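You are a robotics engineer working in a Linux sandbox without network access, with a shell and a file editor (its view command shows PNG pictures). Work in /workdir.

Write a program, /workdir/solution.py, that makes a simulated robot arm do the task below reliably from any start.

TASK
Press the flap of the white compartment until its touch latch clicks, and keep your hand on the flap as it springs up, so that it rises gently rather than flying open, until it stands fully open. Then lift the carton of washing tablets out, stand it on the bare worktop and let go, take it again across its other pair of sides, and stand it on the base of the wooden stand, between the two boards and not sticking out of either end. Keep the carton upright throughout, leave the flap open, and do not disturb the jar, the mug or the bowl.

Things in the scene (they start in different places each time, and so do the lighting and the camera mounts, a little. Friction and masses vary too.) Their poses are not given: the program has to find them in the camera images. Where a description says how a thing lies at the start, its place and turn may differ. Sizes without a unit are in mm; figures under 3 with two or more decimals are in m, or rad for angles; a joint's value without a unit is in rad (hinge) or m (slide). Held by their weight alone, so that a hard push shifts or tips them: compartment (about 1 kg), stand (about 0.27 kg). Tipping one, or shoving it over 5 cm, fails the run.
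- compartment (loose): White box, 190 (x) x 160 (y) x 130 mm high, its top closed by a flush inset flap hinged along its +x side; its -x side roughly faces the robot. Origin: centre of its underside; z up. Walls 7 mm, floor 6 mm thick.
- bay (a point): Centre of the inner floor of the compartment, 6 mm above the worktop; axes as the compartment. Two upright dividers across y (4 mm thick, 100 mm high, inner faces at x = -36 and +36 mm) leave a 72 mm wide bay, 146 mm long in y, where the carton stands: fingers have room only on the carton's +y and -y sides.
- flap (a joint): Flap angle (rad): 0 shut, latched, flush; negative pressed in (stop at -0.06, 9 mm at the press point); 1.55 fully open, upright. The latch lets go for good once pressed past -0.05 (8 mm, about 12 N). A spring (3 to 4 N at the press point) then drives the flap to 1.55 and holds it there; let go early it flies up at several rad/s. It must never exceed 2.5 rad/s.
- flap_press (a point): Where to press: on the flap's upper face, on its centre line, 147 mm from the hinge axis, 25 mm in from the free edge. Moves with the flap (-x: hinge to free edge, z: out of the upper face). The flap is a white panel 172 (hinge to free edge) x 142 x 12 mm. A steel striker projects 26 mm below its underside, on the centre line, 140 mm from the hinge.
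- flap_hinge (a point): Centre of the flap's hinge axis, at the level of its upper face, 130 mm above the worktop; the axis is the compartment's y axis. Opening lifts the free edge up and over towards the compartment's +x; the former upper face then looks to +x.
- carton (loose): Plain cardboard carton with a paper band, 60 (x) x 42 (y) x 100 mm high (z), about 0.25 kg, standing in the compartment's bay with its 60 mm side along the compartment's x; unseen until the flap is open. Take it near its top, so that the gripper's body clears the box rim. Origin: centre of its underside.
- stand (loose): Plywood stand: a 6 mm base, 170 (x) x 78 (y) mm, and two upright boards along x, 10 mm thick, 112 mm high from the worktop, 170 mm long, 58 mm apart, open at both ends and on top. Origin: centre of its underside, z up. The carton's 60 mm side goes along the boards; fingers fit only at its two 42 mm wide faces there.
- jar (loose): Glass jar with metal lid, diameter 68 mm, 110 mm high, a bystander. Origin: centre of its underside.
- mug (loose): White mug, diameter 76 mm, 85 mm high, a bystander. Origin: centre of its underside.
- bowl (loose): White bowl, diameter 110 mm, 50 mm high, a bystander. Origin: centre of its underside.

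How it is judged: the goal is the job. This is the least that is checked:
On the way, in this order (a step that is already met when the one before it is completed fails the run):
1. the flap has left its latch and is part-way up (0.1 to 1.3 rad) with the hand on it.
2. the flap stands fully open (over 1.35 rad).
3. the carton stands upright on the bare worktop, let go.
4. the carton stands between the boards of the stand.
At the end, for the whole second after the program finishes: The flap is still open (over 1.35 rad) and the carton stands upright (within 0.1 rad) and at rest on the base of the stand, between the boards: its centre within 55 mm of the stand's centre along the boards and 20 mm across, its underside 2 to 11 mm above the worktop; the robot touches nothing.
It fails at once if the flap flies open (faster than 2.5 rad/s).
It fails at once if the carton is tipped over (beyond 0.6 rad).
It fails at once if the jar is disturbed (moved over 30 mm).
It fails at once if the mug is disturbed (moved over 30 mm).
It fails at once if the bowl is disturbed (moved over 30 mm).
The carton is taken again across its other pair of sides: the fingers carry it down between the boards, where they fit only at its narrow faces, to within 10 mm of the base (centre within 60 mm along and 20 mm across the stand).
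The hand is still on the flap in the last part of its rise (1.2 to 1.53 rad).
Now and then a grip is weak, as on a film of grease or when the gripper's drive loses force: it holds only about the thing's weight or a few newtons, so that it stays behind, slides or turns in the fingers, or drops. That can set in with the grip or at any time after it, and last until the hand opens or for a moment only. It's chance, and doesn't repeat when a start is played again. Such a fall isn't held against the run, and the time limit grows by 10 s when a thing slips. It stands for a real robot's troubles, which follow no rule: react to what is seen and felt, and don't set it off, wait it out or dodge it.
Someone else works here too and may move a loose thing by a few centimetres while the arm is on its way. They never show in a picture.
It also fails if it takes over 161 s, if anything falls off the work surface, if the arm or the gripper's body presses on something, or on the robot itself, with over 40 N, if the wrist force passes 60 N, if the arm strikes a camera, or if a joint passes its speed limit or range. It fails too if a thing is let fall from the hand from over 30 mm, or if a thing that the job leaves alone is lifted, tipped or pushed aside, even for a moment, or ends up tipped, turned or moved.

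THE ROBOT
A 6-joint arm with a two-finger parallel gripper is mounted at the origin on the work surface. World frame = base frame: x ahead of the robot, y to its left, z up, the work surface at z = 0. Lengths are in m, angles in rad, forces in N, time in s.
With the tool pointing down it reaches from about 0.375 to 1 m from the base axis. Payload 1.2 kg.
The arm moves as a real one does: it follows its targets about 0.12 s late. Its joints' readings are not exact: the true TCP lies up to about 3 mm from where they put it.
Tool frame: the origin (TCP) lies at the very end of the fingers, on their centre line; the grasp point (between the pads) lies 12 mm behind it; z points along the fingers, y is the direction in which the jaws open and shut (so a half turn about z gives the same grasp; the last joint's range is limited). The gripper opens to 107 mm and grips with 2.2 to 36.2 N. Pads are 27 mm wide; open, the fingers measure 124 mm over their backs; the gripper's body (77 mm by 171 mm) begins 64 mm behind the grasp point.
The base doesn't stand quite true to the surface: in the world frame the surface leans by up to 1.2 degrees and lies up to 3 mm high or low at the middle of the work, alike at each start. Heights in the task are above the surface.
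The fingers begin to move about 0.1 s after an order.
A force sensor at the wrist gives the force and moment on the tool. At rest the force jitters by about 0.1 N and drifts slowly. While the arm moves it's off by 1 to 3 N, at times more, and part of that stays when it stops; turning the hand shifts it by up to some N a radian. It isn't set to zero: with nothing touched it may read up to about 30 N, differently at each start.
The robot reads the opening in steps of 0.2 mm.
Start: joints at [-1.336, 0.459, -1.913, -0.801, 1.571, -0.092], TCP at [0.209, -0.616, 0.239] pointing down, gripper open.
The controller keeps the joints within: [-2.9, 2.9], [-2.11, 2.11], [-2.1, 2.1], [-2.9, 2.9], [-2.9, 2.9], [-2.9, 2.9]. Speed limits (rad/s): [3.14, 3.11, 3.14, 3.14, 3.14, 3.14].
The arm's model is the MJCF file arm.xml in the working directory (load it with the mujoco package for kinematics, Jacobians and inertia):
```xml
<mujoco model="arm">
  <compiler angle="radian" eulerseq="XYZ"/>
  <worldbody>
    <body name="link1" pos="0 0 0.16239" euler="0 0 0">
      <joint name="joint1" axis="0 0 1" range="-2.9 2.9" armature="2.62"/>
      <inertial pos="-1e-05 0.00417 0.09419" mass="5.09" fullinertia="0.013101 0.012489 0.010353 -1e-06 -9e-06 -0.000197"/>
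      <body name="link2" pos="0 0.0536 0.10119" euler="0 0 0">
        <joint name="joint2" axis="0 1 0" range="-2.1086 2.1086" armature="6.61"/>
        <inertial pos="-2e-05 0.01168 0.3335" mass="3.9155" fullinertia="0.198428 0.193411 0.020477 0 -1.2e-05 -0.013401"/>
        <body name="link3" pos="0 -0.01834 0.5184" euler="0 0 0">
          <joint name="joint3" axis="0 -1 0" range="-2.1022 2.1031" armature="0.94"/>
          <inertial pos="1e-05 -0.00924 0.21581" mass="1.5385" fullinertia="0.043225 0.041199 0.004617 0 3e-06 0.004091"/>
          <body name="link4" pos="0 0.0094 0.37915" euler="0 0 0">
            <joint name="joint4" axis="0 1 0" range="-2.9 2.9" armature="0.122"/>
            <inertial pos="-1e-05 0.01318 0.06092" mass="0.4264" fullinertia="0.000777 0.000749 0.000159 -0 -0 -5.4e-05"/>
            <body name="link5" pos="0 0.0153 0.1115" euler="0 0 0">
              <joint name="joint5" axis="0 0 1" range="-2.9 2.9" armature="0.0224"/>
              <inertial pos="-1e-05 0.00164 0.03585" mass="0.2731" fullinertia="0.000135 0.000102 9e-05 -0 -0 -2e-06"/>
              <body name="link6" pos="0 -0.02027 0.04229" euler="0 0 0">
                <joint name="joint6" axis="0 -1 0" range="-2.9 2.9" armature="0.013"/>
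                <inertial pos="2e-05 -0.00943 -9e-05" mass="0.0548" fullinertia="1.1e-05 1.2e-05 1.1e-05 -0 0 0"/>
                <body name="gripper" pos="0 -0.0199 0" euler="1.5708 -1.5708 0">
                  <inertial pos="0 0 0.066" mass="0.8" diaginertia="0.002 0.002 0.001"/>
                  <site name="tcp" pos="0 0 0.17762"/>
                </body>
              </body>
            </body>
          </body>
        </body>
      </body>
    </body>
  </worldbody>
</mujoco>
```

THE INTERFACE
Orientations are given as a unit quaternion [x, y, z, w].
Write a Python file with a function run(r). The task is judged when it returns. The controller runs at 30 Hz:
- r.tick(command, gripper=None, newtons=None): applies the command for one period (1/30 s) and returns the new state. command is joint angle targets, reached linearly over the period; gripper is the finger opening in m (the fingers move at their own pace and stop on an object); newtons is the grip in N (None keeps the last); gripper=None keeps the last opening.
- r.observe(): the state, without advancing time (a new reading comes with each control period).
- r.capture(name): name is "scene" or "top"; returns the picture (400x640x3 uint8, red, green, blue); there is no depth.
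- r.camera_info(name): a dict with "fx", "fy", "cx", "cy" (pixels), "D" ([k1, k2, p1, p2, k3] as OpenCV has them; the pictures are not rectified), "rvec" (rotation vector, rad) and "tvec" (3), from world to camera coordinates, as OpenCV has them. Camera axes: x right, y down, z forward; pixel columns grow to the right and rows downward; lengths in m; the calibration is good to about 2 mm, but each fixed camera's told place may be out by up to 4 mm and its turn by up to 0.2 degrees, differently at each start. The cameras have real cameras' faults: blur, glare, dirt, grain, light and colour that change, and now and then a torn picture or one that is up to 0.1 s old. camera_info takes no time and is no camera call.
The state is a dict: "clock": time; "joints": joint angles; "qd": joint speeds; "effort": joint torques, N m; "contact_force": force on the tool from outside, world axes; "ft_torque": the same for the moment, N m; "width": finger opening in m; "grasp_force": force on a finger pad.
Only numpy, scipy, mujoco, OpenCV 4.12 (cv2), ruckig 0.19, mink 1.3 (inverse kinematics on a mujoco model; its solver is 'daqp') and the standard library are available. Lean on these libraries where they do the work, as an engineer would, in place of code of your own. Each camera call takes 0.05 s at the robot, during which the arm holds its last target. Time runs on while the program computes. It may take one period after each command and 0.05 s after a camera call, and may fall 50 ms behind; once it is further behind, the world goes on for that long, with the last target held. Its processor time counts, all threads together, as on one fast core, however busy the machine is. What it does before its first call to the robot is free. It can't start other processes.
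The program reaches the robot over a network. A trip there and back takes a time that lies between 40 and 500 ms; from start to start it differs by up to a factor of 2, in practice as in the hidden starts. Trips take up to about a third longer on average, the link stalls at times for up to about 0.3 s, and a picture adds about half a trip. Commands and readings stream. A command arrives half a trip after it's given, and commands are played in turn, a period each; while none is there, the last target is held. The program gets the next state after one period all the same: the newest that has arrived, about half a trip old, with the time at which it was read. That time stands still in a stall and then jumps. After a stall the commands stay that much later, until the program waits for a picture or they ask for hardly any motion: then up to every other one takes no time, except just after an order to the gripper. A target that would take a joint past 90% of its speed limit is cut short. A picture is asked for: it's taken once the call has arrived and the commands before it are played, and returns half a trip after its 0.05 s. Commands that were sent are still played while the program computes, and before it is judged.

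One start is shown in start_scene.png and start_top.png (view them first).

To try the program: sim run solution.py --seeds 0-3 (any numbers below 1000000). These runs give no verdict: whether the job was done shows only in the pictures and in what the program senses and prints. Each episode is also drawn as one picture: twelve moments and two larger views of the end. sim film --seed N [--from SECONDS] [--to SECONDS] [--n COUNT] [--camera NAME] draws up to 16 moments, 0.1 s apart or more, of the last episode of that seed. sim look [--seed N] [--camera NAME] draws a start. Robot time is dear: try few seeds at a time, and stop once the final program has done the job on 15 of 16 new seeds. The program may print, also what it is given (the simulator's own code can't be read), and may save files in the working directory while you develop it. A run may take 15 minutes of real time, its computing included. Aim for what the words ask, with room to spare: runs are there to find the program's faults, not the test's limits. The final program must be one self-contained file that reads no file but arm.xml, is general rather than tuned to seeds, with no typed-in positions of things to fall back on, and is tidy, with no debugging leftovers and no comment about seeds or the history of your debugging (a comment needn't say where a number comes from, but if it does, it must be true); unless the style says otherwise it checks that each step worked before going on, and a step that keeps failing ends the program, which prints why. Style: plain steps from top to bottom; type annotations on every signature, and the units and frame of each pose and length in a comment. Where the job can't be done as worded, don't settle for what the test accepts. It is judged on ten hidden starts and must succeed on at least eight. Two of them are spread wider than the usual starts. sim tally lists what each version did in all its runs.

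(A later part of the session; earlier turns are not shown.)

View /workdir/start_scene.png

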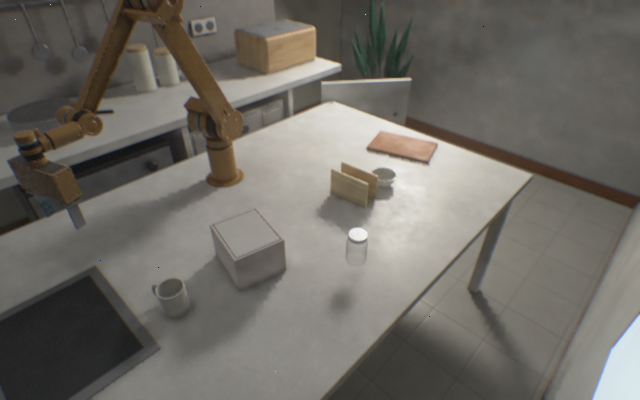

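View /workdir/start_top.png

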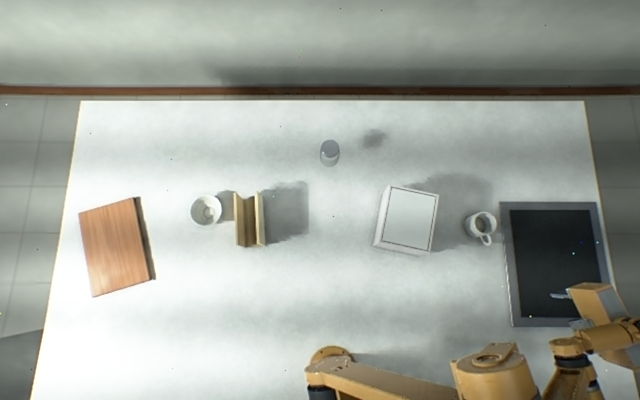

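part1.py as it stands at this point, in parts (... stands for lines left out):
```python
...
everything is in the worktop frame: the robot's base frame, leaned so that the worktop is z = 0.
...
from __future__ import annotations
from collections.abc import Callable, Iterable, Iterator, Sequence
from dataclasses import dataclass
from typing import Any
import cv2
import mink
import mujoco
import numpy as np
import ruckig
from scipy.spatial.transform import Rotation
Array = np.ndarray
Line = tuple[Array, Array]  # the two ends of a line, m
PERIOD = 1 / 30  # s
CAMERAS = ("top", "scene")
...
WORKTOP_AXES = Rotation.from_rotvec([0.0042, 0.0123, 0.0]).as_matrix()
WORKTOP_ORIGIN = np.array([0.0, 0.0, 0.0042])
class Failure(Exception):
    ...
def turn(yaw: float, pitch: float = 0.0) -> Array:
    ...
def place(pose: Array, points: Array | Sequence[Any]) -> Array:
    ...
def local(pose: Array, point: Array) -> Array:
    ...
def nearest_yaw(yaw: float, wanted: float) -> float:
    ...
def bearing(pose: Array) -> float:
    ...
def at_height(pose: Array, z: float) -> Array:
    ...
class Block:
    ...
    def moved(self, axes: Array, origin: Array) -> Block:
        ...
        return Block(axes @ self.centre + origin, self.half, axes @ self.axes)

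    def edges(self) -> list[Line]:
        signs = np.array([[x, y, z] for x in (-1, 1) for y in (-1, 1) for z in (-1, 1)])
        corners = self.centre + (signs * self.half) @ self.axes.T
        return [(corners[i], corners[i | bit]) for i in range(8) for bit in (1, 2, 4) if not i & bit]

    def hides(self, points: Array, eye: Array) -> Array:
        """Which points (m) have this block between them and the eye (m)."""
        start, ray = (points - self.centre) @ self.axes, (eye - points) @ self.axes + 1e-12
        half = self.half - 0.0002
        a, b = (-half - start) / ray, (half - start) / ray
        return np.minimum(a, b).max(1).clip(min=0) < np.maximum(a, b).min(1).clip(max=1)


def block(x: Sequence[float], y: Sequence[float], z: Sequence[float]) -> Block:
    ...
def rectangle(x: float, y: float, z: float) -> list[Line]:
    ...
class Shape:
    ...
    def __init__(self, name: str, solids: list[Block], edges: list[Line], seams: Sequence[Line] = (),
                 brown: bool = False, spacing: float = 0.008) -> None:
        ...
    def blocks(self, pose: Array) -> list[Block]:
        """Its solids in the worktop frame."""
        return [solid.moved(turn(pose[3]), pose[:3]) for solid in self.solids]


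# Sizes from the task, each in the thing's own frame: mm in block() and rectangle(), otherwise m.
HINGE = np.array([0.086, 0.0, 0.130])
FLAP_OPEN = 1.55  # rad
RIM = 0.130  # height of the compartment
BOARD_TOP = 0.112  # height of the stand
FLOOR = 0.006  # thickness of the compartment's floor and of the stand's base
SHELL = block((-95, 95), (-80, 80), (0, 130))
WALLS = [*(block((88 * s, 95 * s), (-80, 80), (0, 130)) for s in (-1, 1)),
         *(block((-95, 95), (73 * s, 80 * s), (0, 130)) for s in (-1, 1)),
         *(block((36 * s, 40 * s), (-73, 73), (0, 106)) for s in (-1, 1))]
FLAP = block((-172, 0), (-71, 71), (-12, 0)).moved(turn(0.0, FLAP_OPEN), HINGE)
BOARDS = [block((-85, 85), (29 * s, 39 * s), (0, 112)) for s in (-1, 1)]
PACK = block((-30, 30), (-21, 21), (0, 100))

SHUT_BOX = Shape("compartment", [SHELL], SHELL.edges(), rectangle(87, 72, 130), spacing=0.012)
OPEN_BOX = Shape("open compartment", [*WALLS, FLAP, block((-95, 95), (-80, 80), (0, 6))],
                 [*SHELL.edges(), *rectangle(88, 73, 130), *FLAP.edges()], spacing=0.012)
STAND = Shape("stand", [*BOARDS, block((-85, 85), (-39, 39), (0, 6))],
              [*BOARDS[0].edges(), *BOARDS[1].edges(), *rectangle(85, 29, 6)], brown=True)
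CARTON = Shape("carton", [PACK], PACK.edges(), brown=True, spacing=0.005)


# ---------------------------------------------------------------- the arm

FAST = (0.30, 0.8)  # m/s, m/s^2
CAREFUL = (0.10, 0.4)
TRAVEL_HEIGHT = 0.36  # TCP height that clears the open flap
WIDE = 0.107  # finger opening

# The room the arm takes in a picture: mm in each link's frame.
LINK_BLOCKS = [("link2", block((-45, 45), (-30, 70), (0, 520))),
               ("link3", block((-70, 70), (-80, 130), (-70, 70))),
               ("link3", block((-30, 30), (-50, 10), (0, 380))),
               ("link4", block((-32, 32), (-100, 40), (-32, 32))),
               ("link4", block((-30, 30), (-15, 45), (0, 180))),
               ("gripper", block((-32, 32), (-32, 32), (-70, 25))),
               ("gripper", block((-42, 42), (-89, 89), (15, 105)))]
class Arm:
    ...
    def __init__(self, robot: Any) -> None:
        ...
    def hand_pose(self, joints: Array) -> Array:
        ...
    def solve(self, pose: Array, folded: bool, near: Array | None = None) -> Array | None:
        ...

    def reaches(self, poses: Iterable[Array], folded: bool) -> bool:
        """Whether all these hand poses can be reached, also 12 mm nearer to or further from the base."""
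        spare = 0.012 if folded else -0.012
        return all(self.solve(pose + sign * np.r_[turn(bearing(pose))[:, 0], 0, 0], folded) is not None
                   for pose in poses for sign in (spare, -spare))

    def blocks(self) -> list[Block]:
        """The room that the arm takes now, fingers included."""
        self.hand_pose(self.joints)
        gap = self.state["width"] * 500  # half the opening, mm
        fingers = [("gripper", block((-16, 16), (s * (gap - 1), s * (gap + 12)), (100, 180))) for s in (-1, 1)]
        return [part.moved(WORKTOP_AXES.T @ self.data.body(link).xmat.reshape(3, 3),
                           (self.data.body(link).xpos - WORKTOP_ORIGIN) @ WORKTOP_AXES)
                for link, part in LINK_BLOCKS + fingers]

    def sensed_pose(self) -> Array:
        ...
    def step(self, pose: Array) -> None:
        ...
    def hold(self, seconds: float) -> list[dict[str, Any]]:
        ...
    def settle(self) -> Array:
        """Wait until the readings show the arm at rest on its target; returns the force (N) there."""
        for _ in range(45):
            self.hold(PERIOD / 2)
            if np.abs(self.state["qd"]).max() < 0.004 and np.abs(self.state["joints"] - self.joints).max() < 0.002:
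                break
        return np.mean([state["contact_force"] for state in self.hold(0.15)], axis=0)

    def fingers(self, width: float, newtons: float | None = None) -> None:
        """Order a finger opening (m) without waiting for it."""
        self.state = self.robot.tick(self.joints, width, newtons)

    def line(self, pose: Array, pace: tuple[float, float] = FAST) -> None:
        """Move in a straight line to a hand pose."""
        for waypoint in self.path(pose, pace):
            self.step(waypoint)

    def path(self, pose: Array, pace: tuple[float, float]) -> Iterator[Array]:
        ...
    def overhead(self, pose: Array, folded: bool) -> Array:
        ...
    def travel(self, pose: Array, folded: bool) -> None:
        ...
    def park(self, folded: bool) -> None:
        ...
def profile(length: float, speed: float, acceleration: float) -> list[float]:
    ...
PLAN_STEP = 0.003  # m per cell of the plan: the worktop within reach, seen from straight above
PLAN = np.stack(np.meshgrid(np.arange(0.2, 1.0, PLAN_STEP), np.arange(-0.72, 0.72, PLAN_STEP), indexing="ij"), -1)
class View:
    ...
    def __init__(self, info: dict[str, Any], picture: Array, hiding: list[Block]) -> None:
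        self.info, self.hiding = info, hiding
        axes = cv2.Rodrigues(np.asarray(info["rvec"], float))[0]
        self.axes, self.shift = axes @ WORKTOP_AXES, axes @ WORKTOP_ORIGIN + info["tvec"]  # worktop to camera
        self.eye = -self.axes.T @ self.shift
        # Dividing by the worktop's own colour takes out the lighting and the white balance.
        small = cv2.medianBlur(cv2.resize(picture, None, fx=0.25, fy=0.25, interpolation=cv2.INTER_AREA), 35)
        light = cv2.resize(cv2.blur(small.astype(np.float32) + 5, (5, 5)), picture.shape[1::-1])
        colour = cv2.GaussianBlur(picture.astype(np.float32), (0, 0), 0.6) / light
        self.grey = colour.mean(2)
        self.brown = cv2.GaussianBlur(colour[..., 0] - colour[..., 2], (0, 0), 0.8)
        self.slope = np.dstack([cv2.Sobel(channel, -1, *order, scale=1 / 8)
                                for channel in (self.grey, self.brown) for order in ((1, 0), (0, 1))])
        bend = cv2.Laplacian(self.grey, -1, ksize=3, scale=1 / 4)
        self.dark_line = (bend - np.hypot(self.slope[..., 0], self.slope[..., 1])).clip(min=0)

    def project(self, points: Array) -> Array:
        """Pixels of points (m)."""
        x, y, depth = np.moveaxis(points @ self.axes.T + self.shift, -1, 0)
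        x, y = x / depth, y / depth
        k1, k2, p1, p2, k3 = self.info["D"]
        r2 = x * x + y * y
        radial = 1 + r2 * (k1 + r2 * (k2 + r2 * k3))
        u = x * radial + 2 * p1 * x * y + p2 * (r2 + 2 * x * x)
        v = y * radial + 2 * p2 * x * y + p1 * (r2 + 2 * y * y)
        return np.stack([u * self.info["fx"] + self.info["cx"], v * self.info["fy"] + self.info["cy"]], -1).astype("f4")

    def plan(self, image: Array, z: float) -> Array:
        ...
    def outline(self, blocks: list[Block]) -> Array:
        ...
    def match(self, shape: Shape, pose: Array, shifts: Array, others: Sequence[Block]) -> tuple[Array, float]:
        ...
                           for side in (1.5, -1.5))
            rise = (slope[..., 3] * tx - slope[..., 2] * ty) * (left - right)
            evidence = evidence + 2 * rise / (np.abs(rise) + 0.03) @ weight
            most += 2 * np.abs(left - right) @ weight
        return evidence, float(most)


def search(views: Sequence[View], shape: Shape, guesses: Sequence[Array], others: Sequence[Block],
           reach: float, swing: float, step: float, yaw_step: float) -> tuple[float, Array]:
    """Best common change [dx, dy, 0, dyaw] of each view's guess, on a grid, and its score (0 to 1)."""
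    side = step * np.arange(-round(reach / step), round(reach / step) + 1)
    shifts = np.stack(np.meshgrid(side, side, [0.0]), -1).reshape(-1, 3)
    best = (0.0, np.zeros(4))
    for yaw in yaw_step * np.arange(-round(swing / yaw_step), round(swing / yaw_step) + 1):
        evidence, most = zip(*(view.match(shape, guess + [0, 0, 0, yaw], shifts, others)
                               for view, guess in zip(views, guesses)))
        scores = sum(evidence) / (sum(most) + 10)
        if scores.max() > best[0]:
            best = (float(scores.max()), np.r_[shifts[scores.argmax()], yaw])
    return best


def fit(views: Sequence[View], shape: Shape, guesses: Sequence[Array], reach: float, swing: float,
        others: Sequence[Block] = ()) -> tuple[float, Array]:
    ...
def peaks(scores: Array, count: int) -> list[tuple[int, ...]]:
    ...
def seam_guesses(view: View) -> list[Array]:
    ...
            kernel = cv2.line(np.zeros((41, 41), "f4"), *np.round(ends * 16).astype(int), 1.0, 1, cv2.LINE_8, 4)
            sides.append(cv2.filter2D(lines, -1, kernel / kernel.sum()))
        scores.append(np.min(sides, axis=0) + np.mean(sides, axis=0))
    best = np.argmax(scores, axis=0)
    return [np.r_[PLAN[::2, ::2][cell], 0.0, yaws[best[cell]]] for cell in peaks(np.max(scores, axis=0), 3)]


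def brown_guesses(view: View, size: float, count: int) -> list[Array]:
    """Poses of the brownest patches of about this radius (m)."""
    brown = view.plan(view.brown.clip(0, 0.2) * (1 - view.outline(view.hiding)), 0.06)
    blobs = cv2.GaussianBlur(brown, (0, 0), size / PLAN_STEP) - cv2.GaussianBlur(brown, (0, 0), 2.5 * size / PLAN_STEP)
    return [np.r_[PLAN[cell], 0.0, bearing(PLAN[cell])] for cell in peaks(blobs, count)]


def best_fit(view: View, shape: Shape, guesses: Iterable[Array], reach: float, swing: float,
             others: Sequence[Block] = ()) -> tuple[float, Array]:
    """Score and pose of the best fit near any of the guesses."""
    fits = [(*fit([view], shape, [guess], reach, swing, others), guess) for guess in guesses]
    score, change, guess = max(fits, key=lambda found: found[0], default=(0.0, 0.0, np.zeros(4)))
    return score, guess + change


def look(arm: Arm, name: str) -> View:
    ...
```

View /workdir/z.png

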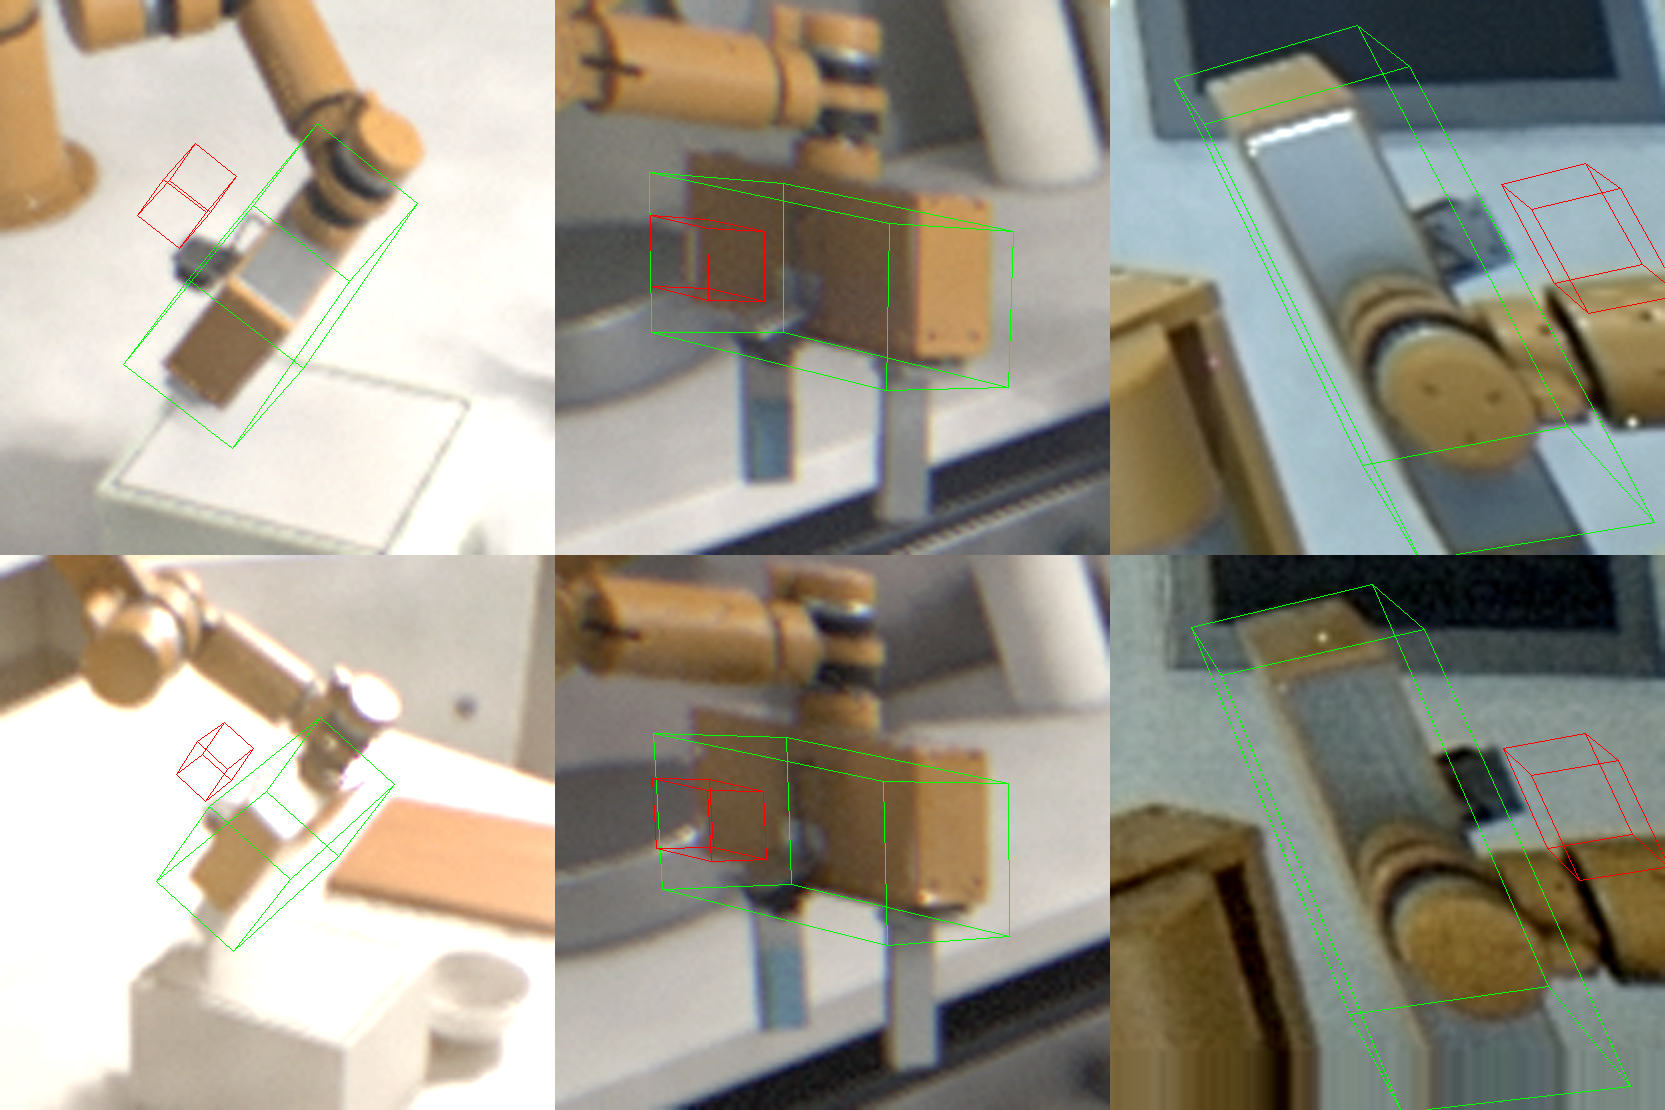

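```bash
cd /workdir; python - <<'E'
s=open('part1.py').read()
s=s.replace('''("gripper", block((-42, 42), (-89, 89), (15, 105)))]''','''("gripper", block((-26, 26), (-89, 89), (10, 105))),
               ("gripper", block((-58, -22), (-25, 25), (40, 100)))]''')
s=s.replace('''    def blocks(self) -> list[Block]:
        """The room that the arm takes now, fingers included."""
        self.hand_pose(self.joints)''','''    def blocks(self, joints: Array) -> list[Block]:
        """The room that the arm takes at these joint angles (rad), fingers included."""
        self.hand_pose(joints)''')
s=s.replace('''        for _ in range(45):
            self.hold(PERIOD / 2)
            if np.abs(self.state["qd"]).max() < 0.004 and np.abs(self.state["joints"] - self.joints).max() < 0.002:
                break
''','''        end = self.state["clock"] + 1.2
        while self.state["clock"] < end and np.abs(self.state["joints"] - self.joints).max() > 0.0005:
            self.state = self.robot.tick(self.joints)
''')
s=s.replace('''    def fingers(self, width: float, newtons: float | None = None) -> None:
        """Order a finger opening (m) without waiting for it."""
        self.state = self.robot.tick(self.joints, width, newtons)
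''','''    def fingers(self, width: float) -> None:
        """Order a finger opening (m) without waiting for it."""
        self.state = self.robot.tick(self.joints, width, GRIP_FORCE)

    def open(self, width: float) -> None:
        """Open the fingers to a width (m) and wait until they are there."""
        self.fingers(width)
        for _ in range(40):
            if abs(self.hold(0.1)[-1]["width"] - width) < 0.002:
                return
        raise Failure("the fingers do not open")

    def close(self) -> float:
        """Shut the fingers and wait until they have stopped; returns their opening (m)."""
        before = self.state["width"]
        self.fingers(0.0)
        for _ in range(20):
            widths = [state["width"] for state in self.hold(0.2)]
            if widths[-1] < before - 0.002 and np.ptp(widths) < 0.0005:
                break
        return self.state["width"]
''')
s=s.replace("WIDE = 0.107  # finger opening\n","GRIP_FORCE = 16.0  # N; ample for the carton, yet it slides in the fingers before anything is crushed\n")
s=s.replace('''    def hides(self''','''    def distance(self, points: Array) -> Array:
        """Distance (m) of points (m) from the block."""
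        return np.linalg.norm((np.abs((points - self.centre) @ self.axes) - self.half).clip(min=0), axis=-1)

    def hides(self''')
s=s.replace('''        self.eye = -self.axes.T @ self.shift
''','''        self.eye = -self.axes.T @ self.shift
        self.error = np.zeros(3)  # m; where this camera sees things, less where they are taken to be
''').replace("np.moveaxis(points @ self.axes.T","np.moveaxis((points + self.error) @ self.axes.T")
s=s.replace("        self.grey = colour.mean(2)\n","        self.grey, self.brightness = colour.mean(2), picture.mean(2, dtype=np.float32)\n")
a=s.index("def search(");b=s.index("def peaks")
s=s[:a]+'''def search(views: Sequence[View], shape: Shape, guess: Array, others: Sequence[Block],
           reach: float, swing: float, step: float, yaw_step: float) -> tuple[float, Array]:
    """Score (0 to 1) and pose of the best match on a grid (m, rad) round a guessed pose."""
    side = step * np.arange(-round(reach / step), round(reach / step) + 1)
    shifts = np.stack(np.meshgrid(side, side, [0.0]), -1).reshape(-1, 3)
    best = (0.0, guess)
    for yaw in yaw_step * np.arange(-round(swing / yaw_step), round(swing / yaw_step) + 1):
        evidence, most = zip(*(view.match(shape, guess + [0, 0, 0, yaw], shifts, others) for view in views))
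        scores = sum(evidence) / (sum(most) + 10)
        if scores.max() > best[0]:
            best = (float(scores.max()), guess + np.r_[shifts[scores.argmax()], yaw])
    return best


def fit(views: Sequence[View], shape: Shape, guesses: Iterable[Array], reach: float, swing: float,
        others: Sequence[Block] = ()) -> tuple[float, Array]:
    """Score and pose of the best match within reach (m) and swing (rad) of any guessed pose."""
    yaw_step = 0.005 / np.abs(shape.points[:, :2]).max()
    coarse = [search(views, shape, guess, others, reach, swing, 0.003, yaw_step) for guess in guesses]
    if not coarse:
        return 0.0, np.zeros(4)
    _, pose = max(coarse, key=lambda found: found[0])
    return search(views, shape, pose, others, 0.003, 0.7 * yaw_step, 0.0005, yaw_step / 6)


'''+s[b:]
s=s.replace('''def brown_guesses(view: View, size: float, count: int)''','''def brown_guesses(view: View, size: float, count: int, known: Sequence[Block] = ())''').replace('"""Poses of the brownest patches of about this radius (m)."""','"""Poses of the brownest patches of about this radius (m), the arm and known things aside."""').replace("view.outline(view.hiding)","view.outline([*view.hiding, *known])")
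s=s[:s.index("def best_fit")]
open('part1.py','w').write(s)
E
cat > part2.py <<'E'
def free_room(view: View, known: Sequence[Block]) -> Array:
    """For each plan cell, the distance (m) to anything that is not plain worktop."""
    marks = np.linalg.norm(view.slope, axis=2) > 0.035
    _, labels, stats, _ = cv2.connectedComponentsWithStats(marks.astype(np.uint8))
    marks &= stats[labels, cv2.CC_STAT_AREA] > 25  # smaller marks are grain and dead pixels
    marks |= view.brightness < 0.35 * np.median(view.plan(view.brightness, 0.0))
    marks |= (view.brown > 0.2) | (view.outline([*view.hiding, *known]) > 0)
    plain = np.all([view.plan((~marks).astype(np.uint8), z) for z in (0.0, 0.05, 0.1)], axis=0)
    return PLAN_STEP * cv2.distanceTransform(plain.astype(np.uint8), cv2.DIST_L2, 5)


class Eyes:
    """The two cameras, kept in agreement with each other."""

    def __init__(self, arm: Arm) -> None:
        self.arm = arm
        self.errors = np.zeros((2, 3))  # m; each camera's View.error

    def look(self) -> list[View]:
        """Fresh views from the top and the scene camera."""
        robot, views = self.arm.robot, []
        for name, error in zip(CAMERAS, self.errors):
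            views.append(View(robot.camera_info(name), robot.capture(name), self.arm.blocks(self.arm.joints)))
            views[-1].error = error
        self.arm.state = robot.observe()
        return views

    def align(self, views: list[View], shape: Shape, pose: Array, others: Sequence[Block] = ()) -> Array:
        """Make both cameras see this thing in one place, between their own two; returns its pose."""
        scores, poses = zip(*(fit([view], shape, [pose], 0.018, 0.05, others) for view in views))
        if min(scores) > SEEN:
            seen_at = np.array(poses)[:, :3] + self.errors
            pose = np.r_[np.average(seen_at, axis=0, weights=(2, 1)), pose[3]]
            self.errors = seen_at - pose[:3]
            for view, error in zip(views, self.errors):
                view.error = error
        print('align',shape.name,np.round(scores,2),(self.errors*1000).round(1).tolist()) #DBG
        return fit(views, shape, [pose], 0.003, 0.1, others)[1]

    def moved_to(self, shape: Shape, pose: Array, others: Sequence[Block] = ()) -> Array | None:
        """Look again just before touching a thing: its new pose if someone has moved it, else None."""
        views = self.look()
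        still, _ = fit(views, shape, [pose], 0.003, 0.0, others)
        score, now = fit(views, shape, [pose], 0.06, 0.3, others)
        print('check',shape.name,round(still,2),round(score,2),((now-pose)*1000).round(1)) #DBG
        shift = np.linalg.norm(place(now, shape.points) - place(pose, shape.points), axis=1).max()
        if shift < 0.007 or score < 1.15 * still:
            return None
        print(f"The {shape.name} has been moved.")
        return now


# ---------------------------------------------------------------- finding the things

SEEN = 0.3  # least score at which a shape counts as found
TRIES = 4


@dataclass
class Scene:
    """The things' poses with the flap open, and the room (m) round each plan cell."""
    box: Array
    stand: Array
    carton: Array
    room: Array
    scene_eye: Array  # m; where the scene camera is

    def blocks(self) -> list[Block]:
        return OPEN_BOX.blocks(self.box) + STAND.blocks(self.stand)


def facing(pose: Array) -> Array:
    """The pose of a symmetric thing, with its x axis pointing away from the robot."""
    return np.r_[pose[:3], nearest_yaw(pose[3], bearing(pose))]


def inside(thing: Array, carton: Array, x: float, y: float) -> bool:
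    """Whether the carton's centre is within x and y (m) of a thing's, along that thing's axes."""
    return bool(np.all(np.abs(local(thing, carton)[:2]) < (x, y)))


def find_shut_box(eyes: Eyes) -> Array:
    """Pose of the compartment while its flap is shut."""
    for _ in range(TRIES):
        views = eyes.look()
        score, box = fit(views[:1], SHUT_BOX, seam_guesses(views[0]), 0.012, 0.08)
        print('shut box',round(score,2),box.round(4)) #DBG
        if score > 0.42:
            return facing(eyes.align(views, SHUT_BOX, box))
    raise Failure("the compartment is not to be seen")


def flap_is_open(eyes: Eyes, box: Array) -> bool:
    """Whether the compartment, last seen at this pose, looks more open than shut."""
    views = eyes.look()
    opened, shut = (fit(views, shape, [box], 0.06, 0.25)[0] for shape in (OPEN_BOX, SHUT_BOX))
    print('open/shut',round(opened,2),round(shut,2)) #DBG
    return opened > shut


def find_carton(views: list[View], box: Array, stand: Array, expected: Array) -> tuple[float, Array]:
    """Score and pose of the upright carton: where it is expected, or else wherever it may have fallen."""
    others = OPEN_BOX.blocks(box) + STAND.blocks(stand)
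    score, carton = fit(views, CARTON, [expected], 0.048, 0.35, others)
    if score < 0.45:
        guesses = [at_height(box, FLOOR), *brown_guesses(views[0], 0.02, 4, others),
                   *(np.r_[place(stand, [x, 0, FLOOR]), stand[3]] for x in (-0.04, 0.04))]
        score, carton = max((score, carton), fit(views, CARTON, guesses, 0.036, np.pi / 2, others),
                            key=lambda found: found[0])
    return score, facing(carton)


def survey(eyes: Eyes, box: Array, stand: Array | None, carton: Array) -> Scene:
    """With the arm parked, find the things again, starting from their last known poses."""
    for _ in range(TRIES):
        views = eyes.look()
        box_score, new_box = fit(views, OPEN_BOX, [box], 0.06, 0.3)
        box_blocks = OPEN_BOX.blocks(new_box)
        if stand is None:
            guess = fit(views[:1], STAND, brown_guesses(views[0], 0.035, 3, box_blocks), 0.024, np.pi / 2)[1]
            stand_score, new_stand = fit(views, STAND, [guess], 0.015, 0.1, box_blocks)
        else:
            stand_score, new_stand = fit(views, STAND, [stand], 0.06, 0.3, box_blocks)
        carton_score, new_carton = find_carton(views, new_box, new_stand, carton)
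        scores = {"open compartment": box_score, "stand": stand_score, "upright carton": carton_score}
        print('survey',np.round(list(scores.values()),2),new_box.round(4),new_stand.round(4),new_carton.round(4),'carton-exp',(local(carton,new_carton)*1000).round(1),round(new_carton[3]-carton[3],3)) #DBG
        if min(scores.values()) > SEEN:
            break
    else:
        raise Failure(f"the {min(scores, key=scores.get)} is not to be seen")
    others = box_blocks + STAND.blocks(new_stand)
    if new_carton[2] == 0.0:  # in the open it ties the cameras together close to the stand
        new_carton = eyes.align(views, CARTON, new_carton, others)
        print('  before',new_stand.round(4),[ (local(new_stand,fit([v],STAND,[new_stand],.012,.05,box_blocks)[1])*1000).round(1) for v in views]) #DBG
        new_stand = fit(views, STAND, [new_stand], 0.012, 0.05, box_blocks)[1]
        print('  after',new_stand.round(4),'carton-exp',(local(carton,new_carton)*1000).round(1),round(new_carton[3]-carton[3],3)) #DBG
    return Scene(new_box, facing(new_stand), new_carton, free_room(views[0], others), views[1].eye)


# ---------------------------------------------------------------- the flap

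def on_flap(box: Array, angle: float, lean: float) -> Array:
    """Hand pose with the shut fingertips on the flap's upper face, at a flap angle (rad).

    The tips creep towards the hinge as the flap rises, so that their friction steadies the box.
    """
    from_hinge = 0.152 - 0.012 * angle / FLAP_OPEN
    tip_corner = 0.0135 * abs(np.sin(angle - lean))
    return np.r_[place(box, HINGE + turn(0.0, angle) @ [-from_hinge, 0.0, tip_corner]), box[3], lean]


def press_latch(arm: Arm, touching: Array) -> None:
    """Press from just above the hand pose `touching` until the flap is felt on its lower stop."""
    rest = arm.settle()[2]
    while arm.pose[2] > touching[2] - 0.02:
        depth, force = touching[2] - arm.sensed_pose()[2], arm.state["contact_force"][2] - rest
        if force > (15.0 if depth > 0.008 else 22.0):
            break
        arm.step(arm.pose - [0, 0, (0.003 if depth > 0.003 else 0.005) * PERIOD, 0, 0])
    force = arm.settle()[2] - rest
    print('pressed',round(force,1),round((touching[2]-arm.sensed_pose()[2])*1000,1)) #DBG
    if force < 10.0:
        raise Failure("the flap is not felt where it was seen")


def open_flap(arm: Arm, eyes: Eyes) -> Array:
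    """Unlatch the flap and let it rise under the fingertips; returns the compartment's pose."""
    arm.fingers(0.0)
    for _ in range(TRIES):
        box = find_shut_box(eyes)
        # The nearer the box, the more the stretched wrist must lean to reach it.
        lean = next((lean for lean in np.arange(0.3, 1.05, 0.05)
                     if arm.reaches([on_flap(box, angle, lean) for angle in (-0.1, FLAP_OPEN + 0.2)], False)), None)
        if lean is None:
            raise Failure("the flap is out of reach")
        touching = on_flap(box, 0.0, lean)
        arm.travel(at_height(touching, touching[2] + 0.008), folded=False)
        if eyes.moved_to(SHUT_BOX, box) is None:
            press_latch(arm, touching)
            arm.line(touching, (0.03, 0.2))
            for share in profile(FLAP_OPEN, 0.45, 0.8):
                arm.step(on_flap(box, share * FLAP_OPEN, lean))
            arm.line(arm.pose + np.r_[turn(box[3]) @ [0.03, 0, 0], 0, 0], (0.03, 0.2))
            if flap_is_open(eyes, box):
                return box
        arm.park(folded=False)
    raise Failure("the flap does not open")


# ---------------------------------------------------------------- the carton

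class Slipped(Exception):
    """The carton is not, or no longer, between the fingers."""


@dataclass
class Grip:
    """A way to hold the carton."""
    tcp: Array  # m, in the frame of the carton's underside, yawed with the hand
    yaw: float  # of the hand against the carton
    lean: float
    width: float  # of the carton between the pads

    def hand(self, carton: Array) -> Array:
        """Hand pose for a carton pose."""
        yaw = carton[3] + self.yaw
        return np.r_[carton[:3] + turn(yaw) @ self.tcp, yaw, self.lean]


# Across the wide faces the hand leans back, which keeps the folded wrist clear of the open flap.
WIDE_FACES = Grip(np.array([0.005, 0.0, 0.075]), 0.0, -0.48, 0.042)
NARROW_FACES = Grip(np.array([0.0, 0.0, 0.069]), np.pi / 2, 0.0, 0.060)
OVERLAP = 0.031  # how far the fingertips reach down the carton in either grip
OVER_RIM = RIM + OVERLAP  # heights of the carton's underside, with room for it to slide in the fingers
OVER_BOARDS = BOARD_TOP + OVERLAP
CREEP = 0.004  # m/s, slow enough to stop at a touch in spite of the link's delay


def can_handle(arm: Arm, grip: Grip, carton: Array, height: float, folded: bool, box: Array) -> bool:
    """Whether the carton can be held at a pose and at a height (m) above it, clear of the flap."""
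    low = grip.hand(carton)
    if not arm.reaches([low, grip.hand(at_height(carton, height))], folded):
        return False
    joints, flap = arm.solve(low, folded), FLAP.moved(turn(box[3]), box[:3])
    rim = np.concatenate([np.linspace(a, b, 12) for a, b in flap.edges()])
    return joints is not None and min(part.distance(rim).min() for part in arm.blocks(joints)) > 0.02


def slot_in_stand(arm: Arm, stand: Array, carton_yaw: float, folded: bool, box: Array) -> Array | None:
    """The carton's pose on the stand's base, as near the middle as the wrist posture allows."""
    for along in (0.0, -0.015, 0.015, -0.03, 0.03):
        slot = np.r_[place(stand, [along, 0.0, FLOOR]), nearest_yaw(stand[3], carton_yaw)]
        if can_handle(arm, NARROW_FACES, slot, OVER_BOARDS, folded, box):
            return slot
    return None


def posture_to_stand(arm: Arm, scene: Scene, carton: Array) -> bool | None:
    """Whether to fold the wrist to take the carton from this pose into the stand; None if neither will do."""
    for folded in (True, False):
        if (can_handle(arm, NARROW_FACES, carton, OVER_BOARDS, folded, scene.box)
                and slot_in_stand(arm, scene.stand, carton[3], folded, scene.box) is not None):
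            return folded
    return None


def choose_spot(arm: Arm, scene: Scene) -> Array:
    """A carton pose on bare worktop: roomy, near the stand, in view, and reachable with both grips."""
    cells, room = PLAN[::5, ::5].reshape(-1, 2), scene.room[::5, ::5].ravel()
    points = np.c_[cells, np.full(len(cells), 0.02)]
    hidden = np.any([part.hides(points, scene.scene_eye) for part in scene.blocks()], axis=0)
    merit = room.clip(max=0.11) - 0.15 * np.linalg.norm(cells - scene.stand[:2], axis=1) - 0.04 * hidden
    way_to_stand = np.linspace(points, scene.stand[:3], 12)
    from_box = SHELL.moved(turn(scene.box[3]), scene.box[:3]).distance(way_to_stand)
    usable = (room > 0.065) & (from_box[0] > 0.13) & (from_box.min(0) > 0.09)
    radius = np.linalg.norm(cells, axis=1)
    for folded, nearest, furthest in ((True, 0.43, 0.63), (False, 0.63, 0.76)):
        if slot_in_stand(arm, scene.stand, scene.stand[3], folded, scene.box) is None:
            continue
        candidates = np.flatnonzero(usable & (radius > nearest) & (radius < furthest))
        for i in candidates[np.argsort(-merit[candidates])][:150]:
            # Parallel to the stand, the cameras' error at the carton and at the stand cancels.
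            out = bearing(cells[i])
            spot = np.r_[cells[i], 0.0, np.clip(scene.stand[3], out - 0.7, out + 0.7)]
            if (can_handle(arm, WIDE_FACES, spot, OVER_RIM, True, scene.box)
                    and can_handle(arm, NARROW_FACES, spot, OVER_BOARDS, folded, scene.box)):
                print('spot',spot.round(4),'room',room[i].round(3),'hidden',hidden[i],'folded',folded) #DBG
                return spot
    raise Failure("there is no bare spot from which the carton could be taken into the stand")


def check_held(arm: Arm, grip: Grip) -> None:
    if abs(arm.state["width"] - grip.width) > 0.006:
        raise Slipped


def carry(arm: Arm, grip: Grip, carton: Array, pace: tuple[float, float] = FAST) -> None:
    """Carry the carton in a straight line to a pose."""
    arm.line(grip.hand(carton), pace)
    check_held(arm, grip)


def take(arm: Arm, grip: Grip, carton: Array, height: float) -> None:
    """From above the carton with open fingers, grip it and lift its underside to a height (m)."""
    arm.line(grip.hand(carton), CAREFUL)
    arm.close()
    print('gripped',arm.state['width'],round(arm.state['grasp_force'],1)) #DBG
    if abs(arm.state["width"] - grip.width) > 0.006:
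        arm.open(min(arm.state["width"], grip.width) + 0.02)
        raise Slipped
    carry(arm, grip, at_height(carton, height), (0.15, 0.5))


def lower(arm: Arm, grip: Grip, height: float) -> bool:
    """Lower the carton's underside to a height (m), slowing to a creep; True if it meets something first."""
    goal, speed = height + grip.tcp[2], 0.0
    rest = arm.settle()[2]
    while True:
        while arm.pose[2] > goal and arm.state["contact_force"][2] - rest < 5.0:
            check_held(arm, grip)
            speed = min(speed + 0.4 * PERIOD, 0.1, max((arm.pose[2] - goal - 0.004) / 0.9, CREEP))
            arm.step(arm.pose - [0, 0, speed * PERIOD, 0, 0])
        felt_at, speed = arm.sensed_pose()[2], 0.0
        force = arm.settle()[2] - rest
        check_held(arm, grip)
        print('lower',height,'felt',round((felt_at-grip.tcp[2])*1000,1),'cmd',round((arm.pose[2]-grip.tcp[2])*1000,1),'F',round(force,1)) #DBG
        if force > 4.5:
            arm.line(at_height(arm.pose, min(felt_at, arm.sensed_pose()[2] + 0.0005)), CAREFUL)
            return True
        if arm.pose[2] <= goal:
            return False


def set_down(arm: Arm, grip: Grip, floor: float) -> None:
    """Stand the carton on the surface at this height (m) below it, let go and rise clear of it."""
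    # The first stop is where the fingertips would meet the top of a carton that has just dropped.
    landed = lower(arm, grip, floor + OVERLAP - 0.002) or lower(arm, grip, floor - 0.005)
    if not landed and not lower(arm, grip, floor - 0.01):
        raise Failure("the carton meets no surface")
    if arm.pose[2] - grip.tcp[2] > floor + OVERLAP + 0.005:
        raise Failure("something is in the carton's way")
    arm.open(grip.width + 0.03)
    arm.line(at_height(arm.pose, RIM + 0.02), (0.15, 0.5))


def move_to_worktop(arm: Arm, eyes: Eyes, scene: Scene) -> Array:
    """Take the carton by its wide faces and stand it on bare worktop; returns its expected pose."""
    grip, spot, carton = WIDE_FACES, choose_spot(arm, scene), scene.carton
    in_bay = inside(scene.box, carton, 0.095, 0.08)
    # In the bay each finger goes down the middle of the gap between the carton and the nearer wall.
    gap = 0.052 - abs(local(scene.box, carton)[1]) if in_bay else 0.052
    arm.fingers(grip.width + max(gap - 0.009, 0.008))
    arm.travel(at_height(grip.hand(carton), RIM + 0.012), folded=True)
    if (eyes.moved_to(OPEN_BOX, scene.box) if in_bay else eyes.moved_to(CARTON, carton, scene.blocks())) is not None:
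        return carton
    take(arm, grip, carton, OVER_RIM)
    x, y, _ = local(scene.box, spot)
    if in_bay and x > -0.04:  # round the side of the flap
        for corner in ([-0.04, 0.3 * y, OVER_RIM], [-0.04, y, OVER_RIM]):
            carry(arm, grip, np.r_[place(scene.box, corner), carton[3]])
    carry(arm, grip, at_height(spot, OVER_RIM))
    set_down(arm, grip, 0.0)
    return spot


def move_to_stand(arm: Arm, eyes: Eyes, scene: Scene, folded: bool) -> tuple[Array, bool]:
    """Take the carton by its narrow faces into the stand; returns its expected pose, and if it is in."""
    grip, carton, stand = NARROW_FACES, scene.carton, scene.stand
    if arm.folded != folded:
        arm.park(folded)
    arm.fingers(grip.width + 0.034)
    arm.travel(at_height(grip.hand(carton), BOARD_TOP + 0.008), folded)
    if eyes.moved_to(CARTON, carton, scene.blocks()) is not None:
        return carton, False
    take(arm, grip, carton, OVER_BOARDS)
    asides = [0.0, 0.006, -0.006]  # m across the stand, tried in turn if the carton meets a board
    for _ in range(2 * TRIES):
        slot = slot_in_stand(arm, stand, carton[3], folded, scene.box)
        if slot is None or not asides:
            break
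        slot[:3] += turn(slot[3]) @ [0.0, asides[0], 0.0]
        carry(arm, grip, at_height(slot, OVER_BOARDS))
        moved = eyes.moved_to(STAND, stand, OPEN_BOX.blocks(scene.box) + CARTON.blocks(at_height(slot, OVER_BOARDS)))
        if moved is not None:
            stand = moved
        elif lower(arm, grip, BOARD_TOP - 0.004):
            print("The carton met a board.")
            carry(arm, grip, at_height(slot, OVER_BOARDS), CAREFUL)
            asides.pop(0)
        else:
            set_down(arm, grip, FLOOR)
            return slot, True
    print("The carton does not go in from here; putting it back.")
    carry(arm, grip, at_height(carton, OVER_BOARDS))
    set_down(arm, grip, carton[2])
    return carton, False


# ---------------------------------------------------------------- the job

def do_job(arm: Arm, eyes: Eyes) -> None:
    """Open the flap, then look and move the carton one stage on until it is seen in the stand."""
    box = open_flap(arm, eyes)
    stand, carton, put_in = None, at_height(box, FLOOR), False
    for _ in range(2 * TRIES):
        arm.park(folded=arm.folded or stand is None)
        scene = survey(eyes, box, stand, carton)
        box, stand, carton = scene.box, scene.stand, scene.carton
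        if put_in and inside(stand, carton, 0.05, 0.02):
            return
        folded = None if inside(box, carton, 0.095, 0.08) else posture_to_stand(arm, scene, carton)
        try:
            if folded is None:
                carton, put_in = move_to_worktop(arm, eyes, scene), False
            else:
                carton, put_in = move_to_stand(arm, eyes, scene, folded)
        except Slipped:
            print("The carton slipped.")
            put_in = False
    raise Failure("the carton is still not in the stand after many tries")


def run(r: Any) -> None:
    """Do the job on robot r, and print how it ended."""
    cv2.setNumThreads(1)
    arm = Arm(r)
    try:
        do_job(arm, Eyes(arm))
        print("Done: the flap is open and the carton stands in the stand.")
    except Failure as failure:
        print(f"Stopped: {failure}.")
E
cat part1.py part2.py wrap.py > dev.py; time sim run dev.py --seeds 0-2
```

```text
seed 0: ran (93.82 s, 2.73 s of it while the program computed)
  peaks (forces smoothed over 0.04 s; joint_speed as a share of its limit): {'wrist_N': 25.16, 'joint_speed': 0.63}
  printed:
    key b5348b29
    [0.0] shut box 0.59 [ 0.5395  0.131   0.     -0.1483]
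    [0.0] align compartment [0.59 0.36] [[4.3, -2.3, 0.0], [-8.7, 4.7, 0.0]]
    [5.8] check compartment 0.39 0.39 [ 0.5 -2.   0.   0. ]
    [13.8] pressed 24.3 10.9
    [20.1] open/shut 0.44 0.3
    [26.8] survey [0.5  0.59 0.38] [ 0.5352  0.1328  0.     -0.1571] [ 0.5745 -0.251   0.      0.1424] [ 0.5407  0.1403  0.006  -0.0738] carton-exp [4.4 7.7 0. ] 0.075
    [26.8] spot [ 0.35   -0.255   0.      0.0704] room 0.117 hidden False folded True
    [32.6] check open compartment 0.44 0.44 [ 6.  -6.   0.  61.4]
    [36.3] gripped 0.042785000000000004 15.5
    [47.1] lower 0.028999999999999998 felt 31.5 cmd 29.0 F -0.1
    [51.9] lower -0.005 felt -0.1 cmd -2.9 F 21.2
    [56.6] survey [0.5  0.59 0.6 ] [ 0.5357  0.1333  0.     -0.1483] [ 0.574  -0.2505  0.      0.162 ] [ 0.3475 -0.2555  0.     -0.013 ] carton-exp [-2.5 -0.3  0. ] -0.083
    [56.6] align carton [0.56 0.63] [[4.3, -1.3, 0.0], [-8.7, 2.7, 0.0]]
    [56.6]   before [ 0.574  -0.2505  0.      0.162 ] [array([-1.1, -0.3,  0. ]), array([2.1, 0.2, 0. ])]
    [56.6]   after [ 0.575  -0.2505  0.      0.1522] carton-exp [-2.4  1.7  0. ] -0.056
    [61.8] check carton 0.63 0.63 [0. 0. 0. 0.]
    [65.5] gripped 0.060098000000000006 15.9
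    [68.2] check stand 0.59 0.59 [ 0.   1.   0.  -9.8]
    [74.4] lower 0.108 felt 110.7 cmd 108.0 F 0.3
    [79.8] lower 0.034999999999999996 felt 37.4 cmd 34.9 F 0.2
    [84.8] lower 0.001 felt 5.9 cmd 3.0 F 14.9
    [90.5] survey [0.5  0.58 0.47] [ 0.5357  0.1323  0.     -0.1483] [ 0.5745 -0.25    0.      0.1522] [ 0.576  -0.2545  0.006   0.18  ] carton-exp [ 0.4 -4.1  0. ] 0.028
    [90.5] Done: the flap is open and the carton stands in the stand.
seed 1: ran (101.87 s, 3.6 s of it while the program computed)
  peaks (forces smoothed over 0.04 s; joint_speed as a share of its limit): {'wrist_N': 26.2, 'joint_speed': 0.63}
  printed:
    key 8c6a0c06
    [0.0] shut box 0.64 [ 0.5515 -0.1605  0.      0.4004]
    [0.0] align compartment [0.64 0.47] [[-1.8, 2.7, 0.0], [3.7, -5.3, 0.0]]
    [5.4] check compartment 0.52 0.52 [0.  0.5 0.  0. ]
    [13.8] pressed 24.7 11.0
    [20.2] open/shut 0.6 0.37
    [27.2] survey [0.57 0.54 0.42] [ 0.5513 -0.1637  0.      0.4004] [ 0.6535  0.1505  0.     -0.0761] [ 0.5478 -0.1592  0.006   0.3449] carton-exp [-3.5  5.8  0. ] -0.056
    [27.2] spot [ 0.665   0.315   0.     -0.0761] room 0.108 hidden False folded False
    [32.8] check open compartment 0.55 0.55 [-2.   2.   0.  -8.8]
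    [36.9] gripped 0.042785000000000004 15.6
    [49.8] lower 0.028999999999999998 felt 32.0 cmd 29.0 F 0.5
    [54.8] lower -0.005 felt 0.2 cmd -3.4 F 15.7
    [60.6] survey [0.57 0.53 0.57] [ 0.5513 -0.1637  0.      0.4004] [ 0.652   0.1515  0.     -0.0761] [ 0.6625  0.313   0.     -0.0206] carton-exp [-2.3 -2.2  0. ] 0.056
    [60.6] align carton [0.51 0.63] [[-0.8, 1.8, 0.0], [1.7, -3.7, 0.0]]
    [60.6]   before [ 0.652   0.1515  0.     -0.0761] [array([3.5, 0.8, 0. ]), array([ 2.6, -1.8,  0. ])]
    [60.6]   after [ 0.654   0.1505  0.     -0.0565] carton-exp [-1.3 -2.3  0. ] 0.056
    [68.8] check carton 0.6 0.6 [ 1.  -1.5  0.   0. ]
    [72.6] gripped 0.060098000000000006 15.9
    [75.1] check stand 0.54 0.54 [  0.    0.    0.  -19.6]
    [81.7] lower 0.108 felt 110.8 cmd 108.0 F 0.4
    [87.3] lower 0.034999999999999996 felt 37.8 cmd 34.9 F -0.2
    [92.2] lower 0.001 felt 6.3 cmd 2.9 F 18.7
    [97.7] survey [0.56 0.54 0.43] [ 0.5503 -0.1627  0.      0.4004] [ 0.6545  0.1515  0.     -0.0761] [ 0.6535  0.1505  0.006  -0.1121] carton-exp [-0.5 -0.   0. ] -0.056
    [97.7] Done: the flap is open and the carton stands in the stand.
seed 2: ran (98.67 s, 2.77 s of it while the program computed)
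  peaks (forces smoothed over 0.04 s; joint_speed as a share of its limit): {'wrist_N': 28.31, 'joint_speed': 0.63}; upsets: ['stand was moved 19 mm at 75.3 s']
  printed:
    key cd3959d9
    [0.0] shut box 0.71 [0.476  0.3115 0.     0.1867]
    [0.0] align compartment [0.71 0.33] [[1.2, -1.0, 0.0], [-2.3, 2.0, 0.0]]
    [6.3] check compartment 0.38 0.38 [ 0.  -1.   0.  -8.8]
    [14.6] pressed 26.8 10.6
    [20.9] open/shut 0.54 0.35
    [28.4] survey [0.55 0.56 0.55] [0.4753 0.311  0.     0.178 ] [ 0.635  -0.1795  0.     -0.3116] [0.4733 0.315  0.006  0.1867] carton-exp [-1.   2.7  0. ] 0.0
    [28.4] spot [ 0.41   -0.195   0.     -0.3116] room 0.109 hidden False folded True
    [34.4] check open compartment 0.51 0.51 [-0.5  0.5  0.   0. ]
    [38.7] gripped 0.041989000000000005 15.9
    [50.1] lower 0.028999999999999998 felt 32.2 cmd 29.0 F -0.2
    [55.0] lower -0.005 felt 0.1 cmd -3.0 F 28.0
    [60.0] survey [0.54 0.56 0.6 ] [0.4753 0.311  0.     0.1867] [ 0.6345 -0.1795  0.     -0.3116] [ 0.411  -0.193   0.     -0.3393] carton-exp [0.3 2.2 0. ] -0.028
    [60.0] align carton [0.57 0.63] [[2.2, -1.0, 0.0], [-4.3, 2.0, 0.0]]
    [60.0]   before [ 0.6345 -0.1795  0.     -0.3116] [array([-0.6,  0.3,  0. ]), array([2.5, 0.3, 0. ])]
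    [60.0]   after [ 0.6355 -0.179   0.     -0.3116] carton-exp [0.2 2.7 0. ] -0.056
    [65.4] check carton 0.62 0.62 [ -0.5   1.    0.  -27.8]
    [69.3] gripped 0.060496 15.8
    [71.9] check stand 0.53 0.53 [  1.5  -1.    0.  -29.4]
    [78.7] lower 0.108 felt 110.9 cmd 108.0 F -0.3
    [84.3] lower 0.034999999999999996 felt 38.0 cmd 34.9 F 0.2
    [89.2] lower 0.001 felt 6.0 cmd 2.3 F 18.3
    [94.7] survey [0.54 0.52 0.36] [0.4753 0.3115 0.     0.1867] [ 0.651  -0.1895  0.     -0.3018] [ 0.6059 -0.1758  0.006  -0.0338] carton-exp [ 0.9 -6.   0. ] 0.278
    [94.7] Done: the flap is open and the carton stands in the stand.
seed 0 drawn, picture: /workdir/pics/film_20_0.png
seed 1 drawn, picture: /workdir/pics/film_20_1.png
seed 2 drawn, picture: /workdir/pics/film_20_2.png
3 run

real	2m48.143s
user	0m0.068s
sys	0m0.015s
```

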